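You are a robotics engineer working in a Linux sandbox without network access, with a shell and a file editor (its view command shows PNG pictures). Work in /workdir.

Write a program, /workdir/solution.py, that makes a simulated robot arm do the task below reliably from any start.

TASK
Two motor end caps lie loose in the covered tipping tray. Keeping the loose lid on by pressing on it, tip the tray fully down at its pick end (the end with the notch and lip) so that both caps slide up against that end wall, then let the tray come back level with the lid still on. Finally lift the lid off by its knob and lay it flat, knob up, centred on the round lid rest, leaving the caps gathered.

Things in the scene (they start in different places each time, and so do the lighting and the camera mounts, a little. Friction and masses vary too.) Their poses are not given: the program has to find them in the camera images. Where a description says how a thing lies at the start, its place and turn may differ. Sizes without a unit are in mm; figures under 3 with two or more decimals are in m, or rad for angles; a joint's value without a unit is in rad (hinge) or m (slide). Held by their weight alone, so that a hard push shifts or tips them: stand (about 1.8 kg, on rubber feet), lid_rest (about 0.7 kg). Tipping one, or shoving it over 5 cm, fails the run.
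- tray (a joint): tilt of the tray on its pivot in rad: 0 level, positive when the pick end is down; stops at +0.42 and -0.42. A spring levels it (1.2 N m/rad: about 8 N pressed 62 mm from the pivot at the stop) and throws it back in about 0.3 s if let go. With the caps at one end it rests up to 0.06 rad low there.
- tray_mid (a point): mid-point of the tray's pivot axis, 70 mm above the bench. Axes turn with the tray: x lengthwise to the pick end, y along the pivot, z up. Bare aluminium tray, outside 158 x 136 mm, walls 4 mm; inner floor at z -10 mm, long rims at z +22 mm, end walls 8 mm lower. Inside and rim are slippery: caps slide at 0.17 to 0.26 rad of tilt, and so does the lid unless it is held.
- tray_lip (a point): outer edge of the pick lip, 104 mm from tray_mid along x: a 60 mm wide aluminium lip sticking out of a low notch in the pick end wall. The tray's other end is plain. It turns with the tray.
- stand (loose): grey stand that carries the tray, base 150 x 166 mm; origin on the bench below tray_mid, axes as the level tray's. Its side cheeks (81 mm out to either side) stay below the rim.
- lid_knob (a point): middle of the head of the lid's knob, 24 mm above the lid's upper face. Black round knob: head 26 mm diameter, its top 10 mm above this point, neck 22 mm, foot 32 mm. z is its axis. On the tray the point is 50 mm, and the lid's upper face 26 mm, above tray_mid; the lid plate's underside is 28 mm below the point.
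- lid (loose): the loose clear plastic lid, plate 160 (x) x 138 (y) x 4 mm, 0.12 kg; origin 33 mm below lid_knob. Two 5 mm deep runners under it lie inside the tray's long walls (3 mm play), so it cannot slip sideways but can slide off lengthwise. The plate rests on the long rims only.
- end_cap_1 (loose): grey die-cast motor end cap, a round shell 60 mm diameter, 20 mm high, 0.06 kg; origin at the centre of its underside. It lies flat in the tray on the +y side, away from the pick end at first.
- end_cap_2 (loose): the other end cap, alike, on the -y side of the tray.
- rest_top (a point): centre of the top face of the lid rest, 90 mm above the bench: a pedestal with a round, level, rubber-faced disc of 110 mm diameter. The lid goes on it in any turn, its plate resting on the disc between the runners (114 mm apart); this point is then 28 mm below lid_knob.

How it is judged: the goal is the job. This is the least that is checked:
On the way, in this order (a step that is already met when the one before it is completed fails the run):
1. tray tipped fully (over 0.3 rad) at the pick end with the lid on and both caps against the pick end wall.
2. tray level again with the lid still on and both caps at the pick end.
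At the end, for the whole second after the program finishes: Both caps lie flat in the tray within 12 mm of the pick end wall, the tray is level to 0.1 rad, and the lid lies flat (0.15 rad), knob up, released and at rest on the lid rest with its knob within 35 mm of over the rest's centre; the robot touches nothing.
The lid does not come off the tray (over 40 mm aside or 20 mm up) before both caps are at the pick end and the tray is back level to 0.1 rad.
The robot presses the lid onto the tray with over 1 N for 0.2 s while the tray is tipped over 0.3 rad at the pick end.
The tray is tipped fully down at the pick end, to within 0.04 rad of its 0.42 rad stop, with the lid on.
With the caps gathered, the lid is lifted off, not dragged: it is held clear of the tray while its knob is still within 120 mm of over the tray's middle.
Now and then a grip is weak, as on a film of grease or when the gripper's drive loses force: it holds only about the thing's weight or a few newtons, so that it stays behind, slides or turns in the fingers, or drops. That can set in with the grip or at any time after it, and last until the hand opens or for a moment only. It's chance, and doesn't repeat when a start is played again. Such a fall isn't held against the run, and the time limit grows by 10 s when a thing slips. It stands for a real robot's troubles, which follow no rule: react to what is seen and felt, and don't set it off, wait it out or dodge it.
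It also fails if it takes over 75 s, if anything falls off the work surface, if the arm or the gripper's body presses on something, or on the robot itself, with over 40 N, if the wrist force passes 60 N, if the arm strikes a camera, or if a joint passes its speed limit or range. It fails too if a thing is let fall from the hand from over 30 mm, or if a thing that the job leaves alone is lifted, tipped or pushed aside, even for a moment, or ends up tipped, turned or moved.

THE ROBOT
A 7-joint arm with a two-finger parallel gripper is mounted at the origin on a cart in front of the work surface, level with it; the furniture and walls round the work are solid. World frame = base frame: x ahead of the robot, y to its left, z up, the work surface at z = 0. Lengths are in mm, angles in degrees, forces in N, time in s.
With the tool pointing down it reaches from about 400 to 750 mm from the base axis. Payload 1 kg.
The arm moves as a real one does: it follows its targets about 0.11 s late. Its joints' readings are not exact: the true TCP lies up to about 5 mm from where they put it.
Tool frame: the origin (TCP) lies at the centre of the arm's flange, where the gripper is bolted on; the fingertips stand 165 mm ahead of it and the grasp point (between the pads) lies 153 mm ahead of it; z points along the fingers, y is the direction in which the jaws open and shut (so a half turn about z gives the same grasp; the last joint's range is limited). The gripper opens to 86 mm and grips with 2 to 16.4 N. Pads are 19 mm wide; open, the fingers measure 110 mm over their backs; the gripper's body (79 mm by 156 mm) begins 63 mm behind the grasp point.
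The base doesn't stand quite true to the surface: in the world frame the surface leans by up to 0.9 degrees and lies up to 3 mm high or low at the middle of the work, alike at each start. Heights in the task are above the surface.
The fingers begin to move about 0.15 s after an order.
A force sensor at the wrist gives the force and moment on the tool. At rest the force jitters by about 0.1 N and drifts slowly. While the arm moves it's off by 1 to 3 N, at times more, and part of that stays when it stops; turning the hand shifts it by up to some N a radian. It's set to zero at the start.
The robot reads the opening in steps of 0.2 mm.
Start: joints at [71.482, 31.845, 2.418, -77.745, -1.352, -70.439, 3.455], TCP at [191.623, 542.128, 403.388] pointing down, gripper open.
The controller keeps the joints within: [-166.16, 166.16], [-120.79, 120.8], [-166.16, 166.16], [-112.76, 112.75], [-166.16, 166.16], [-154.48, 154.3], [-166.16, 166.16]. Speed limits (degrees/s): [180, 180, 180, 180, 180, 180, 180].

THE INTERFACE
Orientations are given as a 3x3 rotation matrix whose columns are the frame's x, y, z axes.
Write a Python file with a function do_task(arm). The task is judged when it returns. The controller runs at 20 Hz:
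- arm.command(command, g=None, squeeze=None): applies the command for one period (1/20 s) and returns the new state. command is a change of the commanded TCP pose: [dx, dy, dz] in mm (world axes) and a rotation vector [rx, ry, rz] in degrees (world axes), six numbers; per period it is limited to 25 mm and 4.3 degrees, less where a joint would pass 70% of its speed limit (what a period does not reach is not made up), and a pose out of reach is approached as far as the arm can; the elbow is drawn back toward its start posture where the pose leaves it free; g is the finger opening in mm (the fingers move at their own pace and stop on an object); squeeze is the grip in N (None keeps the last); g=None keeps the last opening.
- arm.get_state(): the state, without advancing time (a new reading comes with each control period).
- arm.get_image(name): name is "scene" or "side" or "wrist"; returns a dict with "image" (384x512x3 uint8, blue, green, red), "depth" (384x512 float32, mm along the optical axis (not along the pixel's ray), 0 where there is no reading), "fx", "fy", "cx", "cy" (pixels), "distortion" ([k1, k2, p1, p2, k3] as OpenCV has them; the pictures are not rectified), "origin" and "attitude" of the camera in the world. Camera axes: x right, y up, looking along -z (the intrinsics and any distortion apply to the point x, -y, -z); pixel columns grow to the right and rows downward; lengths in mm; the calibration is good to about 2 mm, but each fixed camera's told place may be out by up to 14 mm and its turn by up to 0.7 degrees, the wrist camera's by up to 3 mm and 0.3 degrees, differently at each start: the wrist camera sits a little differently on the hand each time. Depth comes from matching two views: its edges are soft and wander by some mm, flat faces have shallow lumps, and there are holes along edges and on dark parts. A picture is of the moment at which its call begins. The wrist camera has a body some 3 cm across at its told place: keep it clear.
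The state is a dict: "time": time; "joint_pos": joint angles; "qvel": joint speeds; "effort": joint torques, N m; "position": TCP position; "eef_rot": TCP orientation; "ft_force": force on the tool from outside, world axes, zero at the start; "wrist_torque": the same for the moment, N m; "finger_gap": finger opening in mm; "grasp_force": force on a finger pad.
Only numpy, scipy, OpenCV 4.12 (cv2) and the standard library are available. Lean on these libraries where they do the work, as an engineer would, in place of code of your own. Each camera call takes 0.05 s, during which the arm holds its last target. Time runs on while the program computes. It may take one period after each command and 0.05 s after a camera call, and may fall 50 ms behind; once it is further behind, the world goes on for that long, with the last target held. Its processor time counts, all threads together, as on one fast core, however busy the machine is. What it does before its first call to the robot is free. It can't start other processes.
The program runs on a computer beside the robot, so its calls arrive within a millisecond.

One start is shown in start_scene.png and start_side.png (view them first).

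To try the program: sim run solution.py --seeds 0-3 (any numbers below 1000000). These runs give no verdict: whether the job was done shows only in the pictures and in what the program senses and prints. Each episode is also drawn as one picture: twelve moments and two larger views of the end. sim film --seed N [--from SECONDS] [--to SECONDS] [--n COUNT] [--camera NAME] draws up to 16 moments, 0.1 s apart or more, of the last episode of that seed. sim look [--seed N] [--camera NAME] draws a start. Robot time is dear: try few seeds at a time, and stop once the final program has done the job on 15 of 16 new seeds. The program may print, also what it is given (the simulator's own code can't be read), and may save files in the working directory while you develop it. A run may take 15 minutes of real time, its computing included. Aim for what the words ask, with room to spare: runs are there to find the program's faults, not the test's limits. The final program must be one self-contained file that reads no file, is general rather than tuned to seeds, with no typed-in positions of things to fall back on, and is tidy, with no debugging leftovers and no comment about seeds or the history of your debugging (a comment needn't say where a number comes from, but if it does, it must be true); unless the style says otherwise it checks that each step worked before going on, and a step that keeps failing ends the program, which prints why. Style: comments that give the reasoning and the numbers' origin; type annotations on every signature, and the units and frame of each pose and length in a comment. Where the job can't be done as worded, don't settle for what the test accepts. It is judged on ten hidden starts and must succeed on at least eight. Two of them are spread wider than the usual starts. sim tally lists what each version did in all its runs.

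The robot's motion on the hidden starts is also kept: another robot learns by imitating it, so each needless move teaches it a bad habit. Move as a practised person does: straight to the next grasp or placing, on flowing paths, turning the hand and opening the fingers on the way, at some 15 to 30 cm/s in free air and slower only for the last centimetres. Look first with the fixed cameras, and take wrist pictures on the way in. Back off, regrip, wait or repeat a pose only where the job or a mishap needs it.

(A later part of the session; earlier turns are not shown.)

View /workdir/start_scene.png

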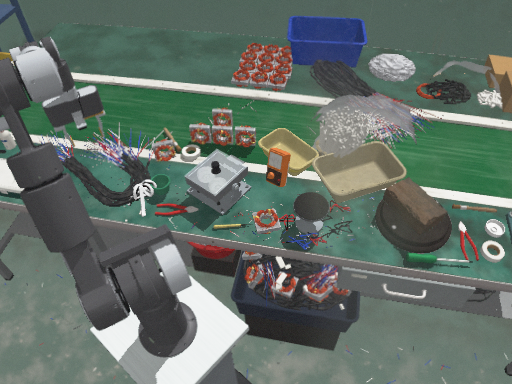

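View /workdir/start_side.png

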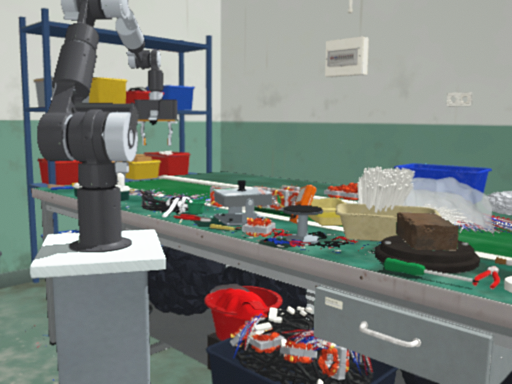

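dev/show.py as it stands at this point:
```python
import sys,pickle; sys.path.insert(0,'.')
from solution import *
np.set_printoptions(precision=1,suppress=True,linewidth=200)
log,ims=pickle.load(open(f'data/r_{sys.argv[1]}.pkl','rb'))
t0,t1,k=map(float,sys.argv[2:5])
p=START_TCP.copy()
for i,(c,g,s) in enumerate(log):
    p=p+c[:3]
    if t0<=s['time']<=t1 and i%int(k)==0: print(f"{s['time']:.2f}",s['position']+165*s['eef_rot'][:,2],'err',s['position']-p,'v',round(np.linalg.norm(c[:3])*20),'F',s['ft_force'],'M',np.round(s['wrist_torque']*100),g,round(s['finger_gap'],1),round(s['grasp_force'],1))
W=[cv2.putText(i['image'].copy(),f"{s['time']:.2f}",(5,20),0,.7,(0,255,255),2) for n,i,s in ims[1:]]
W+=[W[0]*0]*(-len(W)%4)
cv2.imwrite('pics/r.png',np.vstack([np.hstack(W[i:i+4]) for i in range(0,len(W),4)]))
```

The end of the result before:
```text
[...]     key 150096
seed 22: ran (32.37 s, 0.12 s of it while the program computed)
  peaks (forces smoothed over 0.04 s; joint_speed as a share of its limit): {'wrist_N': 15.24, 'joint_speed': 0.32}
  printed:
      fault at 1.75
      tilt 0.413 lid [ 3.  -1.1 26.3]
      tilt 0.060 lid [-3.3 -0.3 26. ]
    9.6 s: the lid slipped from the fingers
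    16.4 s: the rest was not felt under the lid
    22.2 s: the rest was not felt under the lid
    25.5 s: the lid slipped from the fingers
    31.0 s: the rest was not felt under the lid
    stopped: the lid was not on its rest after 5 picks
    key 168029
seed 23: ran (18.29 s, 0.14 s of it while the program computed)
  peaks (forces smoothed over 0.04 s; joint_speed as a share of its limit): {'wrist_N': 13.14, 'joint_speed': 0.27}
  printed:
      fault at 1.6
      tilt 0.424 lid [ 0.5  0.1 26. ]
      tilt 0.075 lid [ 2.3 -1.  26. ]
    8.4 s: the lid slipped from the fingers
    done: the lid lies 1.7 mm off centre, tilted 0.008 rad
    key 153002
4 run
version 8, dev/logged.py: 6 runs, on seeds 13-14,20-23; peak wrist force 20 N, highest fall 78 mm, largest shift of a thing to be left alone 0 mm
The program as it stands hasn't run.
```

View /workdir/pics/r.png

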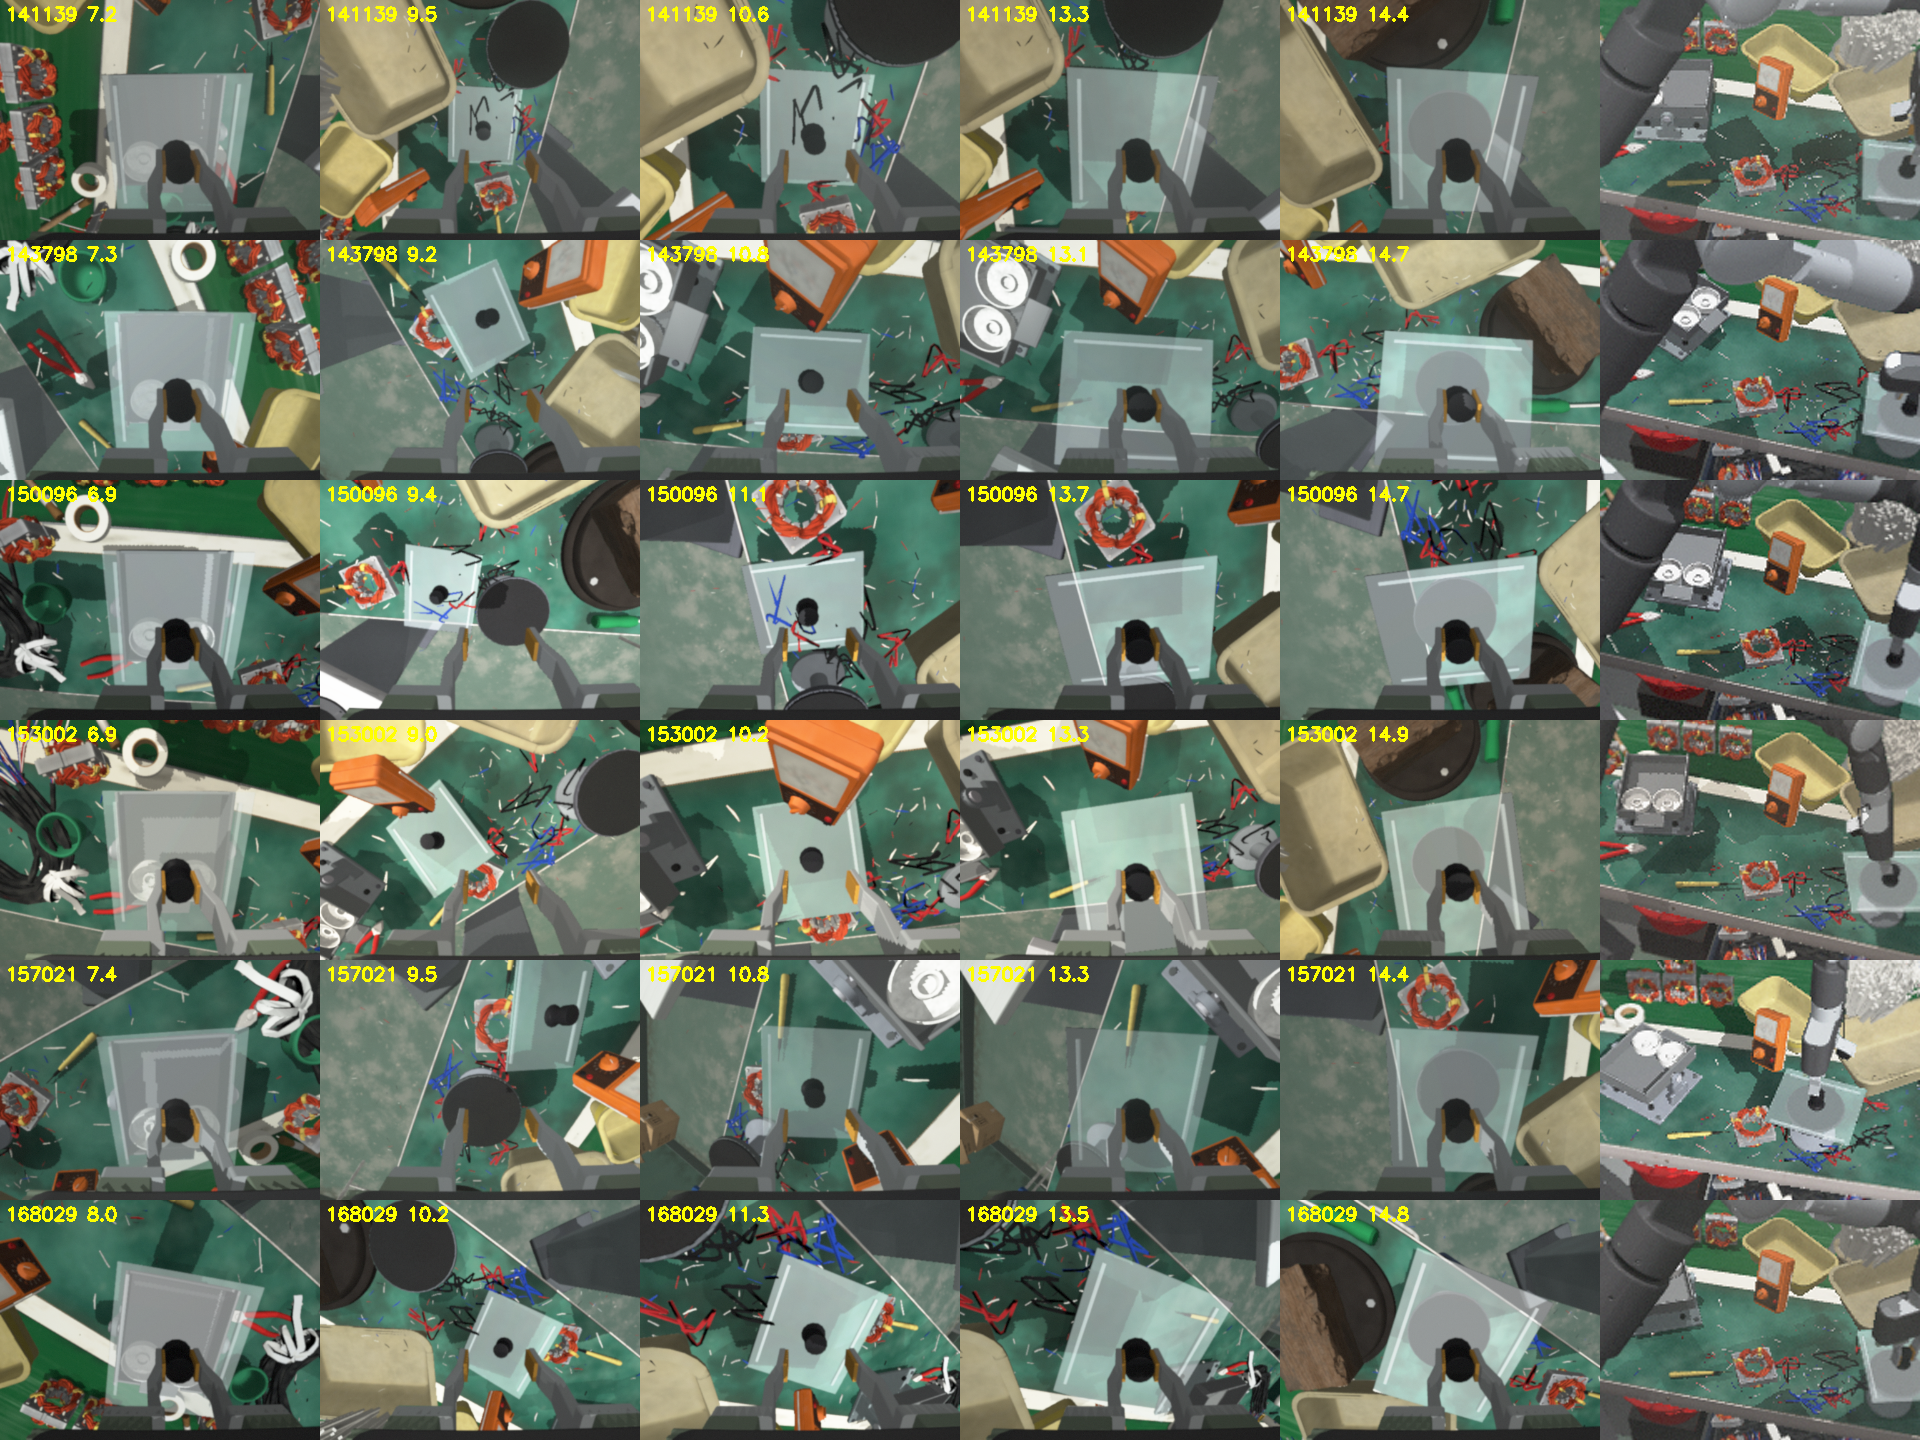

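```bash
cd /workdir; python3 dev/show.py 168029 14.5 19 2;  python3 dev/show.py 168029 20.5 26 4; python3 dev/show.py 168029 3.5 6 4
```

View /workdir/pics/r.png

```text
14.57 [ 564.  -182.9  144.2] err [ 0.4 12.2  0.7] v 109 F [ 0.3  0.7 -1.2] M [-10.  -4.   1.] 0.0 25.3 16.4
14.68 [ 567.2 -200.1  145.1] err [-0.   4.8  2.2] v 41 F [-0.  -0.1 -0.8] M [-11.  -2.   0.] 0.0 25.3 16.4
14.78 [ 569.6 -207.7  145.4] err [0.2 0.1 4.9] v 29 F [-0.3 -0.4 -0.4] M [-8.  1. -1.] 0.0 25.3 16.4
14.93 [ 571.3 -207.8  143.7] err [0.9 0.5 6.7] v 33 F [-0.3  0.3 -0.5] M [ 0.  0. -1.] 0.0 25.3 16.4
15.03 [ 570.2 -208.6  140.1] err [ 0.8 -0.5  1.8] v 34 F [ 0.3  0.7 -1.1] M [-4. -3. -0.] 0.0 25.3 16.4
15.12 [ 568.6 -208.3  139.1] err [ 0.8 -0.7 -6. ] v 72 F [-0.2  0.4 -0.3] M [-1.  3.  1.] 0.0 25.3 16.4
15.22 [ 568.1 -208.8  140.7] err [ 0.8 -1.4 -8. ] v 21 F [ 0.7  0.1 -1.3] M [-2.  0.  0.] 0.0 25.3 16.4
15.32 [ 568.6 -209.8  146.1] err [ 0.4 -1.7 -1. ] v 19 F [ 0.5  0.1 -0.1] M [-4. -4. -0.] 0.0 25.3 16.4
15.43 [ 567.7 -209.3  145.9] err [-0.3 -1.3  0.8] v 19 F [ 0.2 -0.8  0. ] M [-2. -1. -0.] 0.0 25.3 16.4
15.53 [ 566.9 -209.2  144.7] err [-1.  -1.2  1.5] v 19 F [-0.3  0.3 -0.6] M [-2.  2. -1.] 0.0 25.3 16.4
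15.62 [ 568.  -209.2  144.4] err [-0.5 -1.   3.1] v 19 F [-0.2 -0.1 -0.4] M [-3.  0. -1.] 0.0 25.3 16.4
15.72 [ 568.3 -208.7  143.6] err [-0.5 -0.4  4.2] v 19 F [-0.1 -0.  -0.5] M [-2.  1. -1.] 0.0 25.3 16.4
15.82 [ 568.8 -208.9  142.9] err [-0.3 -0.4  5.4] v 19 F [ 0.1 -0.2 -0.3] M [-3.  1. -1.] 0.0 25.3 16.4
15.93 [ 568.5 -208.7  139.7] err [-0.3 -0.3  4.1] v 19 F [-0.1  0.2 -0.3] M [-2.  1. -1.] 0.0 25.3 16.4
16.02 [ 568.2 -208.6  136.7] err [-0.4 -0.4  3. ] v 19 F [ 0.4  0.5 -0.6] M [-2.  0.  2.] 0.0 25.3 16.4
16.12 [ 568.2 -208.5  134.3] err [-0.2 -0.3  2.5] v 19 F [ 0.2  0.  -0.5] M [-1. -0.  1.] 0.0 25.3 16.4
16.23 [ 568.1 -208.7  132.1] err [-0.2 -0.4  2.2] v 19 F [ 0.5 -0.1 -0.8] M [-1.  1.  2.] 0.0 25.3 16.4
16.32 [ 568.1 -208.7  130. ] err [-0.2 -0.5  2.1] v 19 F [ 0.5 -0.1 -0.4] M [-2. -1.  2.] 0.0 25.3 16.4
16.43 [ 568.1 -208.5  128.1] err [-0.2 -0.3  1.1] v 3 F [ 0.2  0.6 -0.7] M [-1. -1.  1.] 0.0 25.3 16.4
16.52 [ 567.9 -208.6  126.9] err [-0.3 -0.4  2.4] v 42 F [-0.1  0.5 -0.5] M [-0.  2. -0.] 0.0 25.3 16.4
16.62 [ 568.8 -208.9  124.9] err [ 0.1 -0.5  5.4] v 50 F [0.2 0.6 0.2] M [-3. -2. -1.] 0.0 25.3 16.4
16.73 [ 568.  -208.6  119.4] err [-0.3 -0.4  4.9] v 50 F [-0.2  0.2  0.1] M [-2.  0.  0.] 0.0 25.3 16.4
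16.82 [ 568.  -208.4  114.2] err [-0.2 -0.3  4.6] v 50 F [ 0.1  0.9 -0.6] M [-1.  1. -1.] 0.0 25.3 16.4
16.93 [ 568.2 -208.4  109.3] err [-0.1 -0.3  4.7] v 50 F [ 0.4  0.5 -0.7] M [-2. -1.  1.] 0.0 25.3 16.4
17.02 [ 569.4 -208.9  105.2] err [ 0.5 -0.6  5.6] v 50 F [ 0.6 -0.9  0.3] M [-12. -12.  -2.] 0.0 25.3 16.4
17.12 [ 569.8 -209.2  104.4] err [ 1.  -0.7 -0.7] v 160 F [-2.8  2.  16.6] M [27. 53. -2.] 56.0 25.3 16.4
17.23 [ 569.8 -209.2  104.4] err [ 1.  -0.7 -0.7] v 0 F [-1.4  1.5 15.4] M [20. 22. -3.] 56.0 25.3 16.4
17.32 [ 566.1 -207.5   99.7] err [-0.9  0.1 -5.4] v 0 F [-0.8  0.8 -1.2] M [3. 8. 1.] 56.0 36.5 0.0
17.43 [ 568.9 -208.9  103.4] err [ 0.5 -0.6 -2.7] v 17 F [ 1.4 -0.1  2.1] M [ -5. -10.   1.] 56.0 51.9 0.0
17.52 [ 565.  -207.2  101.2] err [ -1.5   0.3 -10.6] v 73 F [-0.3  0.6 -0.8] M [ 0.  4. -0.] 56.0 55.5 0.0
17.62 [ 564.8 -207.   108.6] err [ -1.8   0.6 -14.1] v 115 F [0.2 0.  0.3] M [-1.  4. -0.] 56.0 55.9 0.0
17.73 [ 566.6 -206.6  120.7] err [ -0.7   1.2 -12.6] v 100 F [ 1.1 -0.3  0.1] M [-1.  0.  0.] 56.0 56.1 0.0
17.82 [ 568.4 -207.1  133.2] err [ 0.2  1.  -6. ] v 43 F [-0.1  0.3  1.7] M [-3. -0. -1.] 56.0 56.1 0.0
17.93 [ 569.  -206.6  139.5] err [ 0.5  1.5 -0.7] v 2 F [0.1 0.3 1.3] M [-0.  0. -0.] 56.0 56.1 0.0
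18.07 [ 568.2 -206.1  139.8] err [0.2 1.7 0.6] v 18 F [-0.2  0.4  0.4] M [0. 1. 0.] 56.0 56.1 0.0
18.18 [ 568.3 -207.1  140.1] err [-0.   1.   5.8] v 56 F [-0.7  0.3  0.9] M [-1.  4.  1.] 56.0 56.1 0.0
18.27 [ 571.9 -208.4  139.7] err [ 1.6  0.5 11.1] v 58 F [-0.1  0.5  1.1] M [-2.  0.  1.] 56.0 56.1 0.0
18.38 [ 572.6 -208.7  133.6] err [ 1.9  0.4 10.8] v 58 F [0.9 0.4 0.5] M [-2. -1.  0.] 56.0 56.1 0.0
18.48 [ 570.9 -208.5  124.6] err [0.9 0.5 7.6] v 58 F [ 0.8 -0.   0.5] M [-1.  2.  1.] 56.0 56.1 0.0
18.57 [ 570.9 -208.9  117.8] err [0.7 0.3 6.6] v 58 F [0.9 0.3 1.4] M [-0. -2.  1.] 56.0 56.1 0.0
18.68 [ 569.8 -211.5  111.5] err [-0.3 -1.5  5.2] v 40 F [-0.4 -0.2  0.6] M [-2.  1. -0.] 56.0 56.1 0.0
18.77 [ 569.5 -211.2  106.5] err [-0.4 -1.2  1.1] v 2 F [0.4 0.  0.8] M [-2.  1. -1.] 56.0 56.1 0.0
18.88 [ 569.9 -210.4  105.2] err [-0.  -0.2 -0.2] v 0 F [-0.   0.3  0.3] M [-1.  1. -1.] 0.0 56.1 0.0
18.98 [ 570.2 -210.7  105.6] err [ 0.1 -0.3  0.2] v 0 F [0.1 0.1 0.6] M [-2. -0.  0.] 0.0 52.1 0.0
20.52 [ 568.4 -209.5  175.7] err [ 0.3 -0.4  0.9] v 9 F [ 0.3  0.3 -0.5] M [-1.  0.  1.] 0.0 25.3 16.4
20.77 [ 569.8 -209.6  175.6] err [ 1.1 -0.5  5.9] v 48 F [ 0.3  0.1 -0.4] M [-1.  0.  0.] 0.0 25.3 16.4
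20.98 [ 570.1 -208.8  164.7] err [ 1.7 -0.4 13.4] v 75 F [ 0.4 -0.  -0.3] M [-4. -4.  0.] 0.0 25.3 16.4
21.18 [ 567.2 -207.8  148.7] err [ 0.2 -0.   2.3] v 19 F [ 0.8  0.1 -0.5] M [-2. -1.  1.] 0.0 25.3 16.4
21.38 [ 567.1 -208.6  145. ] err [ 0.  -0.5  2.3] v 19 F [0.4 0.3 0.2] M [-3.  1.  0.] 0.0 25.3 16.4
21.57 [ 567.  -208.2  140.8] err [ 0.1 -0.   2. ] v 19 F [ 0.2  0.4 -0.4] M [-1.  2.  1.] 0.0 25.3 16.4
21.77 [ 567.  -208.1  136.9] err [0.1 0.1 1.9] v 19 F [ 0.8  0.3 -0.2] M [-2.  1.  0.] 0.0 25.3 16.4
21.98 [ 566.9 -208.2  133. ] err [0.  0.  1.9] v 19 F [ 0.3  0.1 -0.8] M [-1.  0.  1.] 0.0 25.3 16.4
22.18 [ 566.9 -208.2  129.2] err [ 0.  -0.   1.7] v 16 F [ 0.   0.2 -0.3] M [-2.  1.  0.] 0.0 25.3 16.4
22.38 [ 567.2 -208.2  126.6] err [ 0.1 -0.   4.2] v 50 F [ 0.3 -0.   0.2] M [-2.  1.  1.] 0.0 25.3 16.4
22.57 [ 566.7 -208.   116.9] err [-0.1  0.1  4.5] v 50 F [0.1 0.4 0.3] M [-4.  1.  1.] 0.0 25.3 16.4
22.77 [ 566.9 -208.1  107.1] err [0.  0.  4.7] v 50 F [ 0.5 -0.  -0.2] M [-2.  1.  1.] 0.0 25.3 16.4
22.98 [ 568.1 -209.1  104.7] err [ 0.8 -0.6 -3.2] v 0 F [ 1.3 -0.9  4.5] M [-12. -12.  -4.] 56.0 25.3 16.4
23.18 [ 565.5 -208.   104.1] err [-0.5 -0.  -4.7] v 17 F [ 0.6 -0.2  0.8] M [-3. -3. -0.] 56.0 52.1 0.0
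23.38 [ 563.5 -207.5  111.9] err [ -1.6   0.4 -13.4] v 115 F [ 0.7 -0.3  0.2] M [-2.  1. -0.] 56.0 55.9 0.0
23.57 [ 566.1 -208.9  136.5] err [-0.3 -0.3 -5.4] v 43 F [-0.3  0.3  1.3] M [-1.  1. -0.] 56.0 56.1 0.0
23.82 [ 566.  -207.1  142.7] err [-0.3  1.1  0.9] v 18 F [0.3 0.3 0.7] M [-1.  0.  2.] 56.0 56.1 0.0
24.02 [ 567.9 -208.2  141.6] err [-0.7  0.6 10.6] v 60 F [ 0.1 -0.7  2.3] M [-4. -1.  0.] 56.0 56.1 0.0
24.23 [ 569.  -208.9  127.5] err [-0.   0.   8.2] v 60 F [ 0.2 -0.1  0.8] M [-3.  1. -0.] 56.0 56.1 0.0
24.43 [ 569.9 -209.4  114.5] err [0.3 0.  6.9] v 57 F [0.2 0.2 0.8] M [-2. -1.  0.] 56.0 56.1 0.0
24.62 [ 568.6 -209.6  104.6] err [-0.  -0.3  0. ] v 0 F [0.1 0.3 0.4] M [-2. -1.  1.] 0.0 56.1 0.0
24.82 [ 568.8 -209.9  104.5] err [ 0.1 -0.4 -0.1] v 0 F [0.2 0.5 0.9] M [-3. -0.  1.] 0.0 44.8 0.0
25.02 [ 568.9 -209.8  104.7] err [ 0.2 -0.3  0.2] v 0 F [0.1 0.5 1.9] M [ 2. -1.  0.] 0.0 25.3 16.4
25.23 [ 568.6 -209.8  104.5] err [ 0.  -0.3 -9.2] v 101 F [0.9 0.1 0.9] M [ -7. -13.   0.] 0.0 25.8 3.3
25.43 [ 564.  -207.8  124.8] err [ -2.2   1.1 -25. ] v 199 F [-0.9  1.2  0.9] M [1. 3. 0.] 0.0 25.4 3.1
25.62 [ 566.5 -208.   161.7] err [ -1.    1.4 -11.8] v 54 F [-0.4 -0.1  1. ] M [-4. -2.  0.] 56.0 0.5 0.0
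25.82 [ 567.4 -208.4  172.1] err [-0.5  0.9 -2.3] v 0 F [0.8 0.5 0.8] M [-2. -2.  2.] 56.0 29.1 0.0
3.62 [463.7 345.6 116.4] err [-0.8 -1.2  6.6] v 68 F [ 0.8 -0.3  0.1] M [-5. -3.  1.] 0.0 0.5 0.0
3.83 [465.2 347.8 106. ] err [-0.6 -0.9  2.8] v 33 F [0.1 0.2 0. ] M [-2. -0.  1.] 0.0 0.5 0.0
4.03 [467.1 350.8 100. ] err [-1.  -1.3  4. ] v 41 F [0.5 0.2 1. ] M [-3.  0.  0.] 0.0 0.5 0.0
4.22 [469.  353.2  93. ] err [-0.3 -0.6  4.5] v 39 F [-0.3 -0.3  3.8] M [-7. 13.  1.] 0.0 0.5 1.4
4.42 [470.4 355.1  85.8] err [0.2 0.3 5.1] v 40 F [-0.4  0.8  6. ] M [ 4. 14.  1.] 0.0 0.5 2.6
4.62 [471.7 356.5  78.8] err [1.1 1.2 4.8] v 22 F [0.  1.5 7.6] M [17.  9. -1.] 0.0 0.5 3.5
4.83 [472.1 356.9  74.5] err [1.4 1.6 3.3] v 12 F [0.2 2.2 7.9] M [25.  3. -1.] 0.0 0.5 3.5
5.03 [472.4 357.1  71.3] err [1.7 2.  2.5] v 12 F [1.2 2.5 8.5] M [32. -9. -1.] 0.0 0.5 3.7
5.22 [473.9 358.   70. ] err [2.8 2.8 0.6] v 0 F [ 1.4  3.5 13.6] M [ 50. -10.  -1.] 0.0 0.5 6.5
5.47 [474.1 358.1  70. ] err [ 2.9  2.8 -2.7] v 34 F [ 2.2  3.4 11.4] M [ 53. -27.   0.] 0.0 0.5 5.5
5.67 [473.9 357.9  74.1] err [ 2.7  2.7 -7.1] v 42 F [3.1 3.4 5.4] M [ 55. -51.   0.] 0.0 0.5 2.9
5.88 [470.7 355.   81.8] err [ 1.5  1.6 -7.6] v 42 F [1.9 1.3 4. ] M [ 29. -24.   0.] 0.0 0.5 1.7
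```

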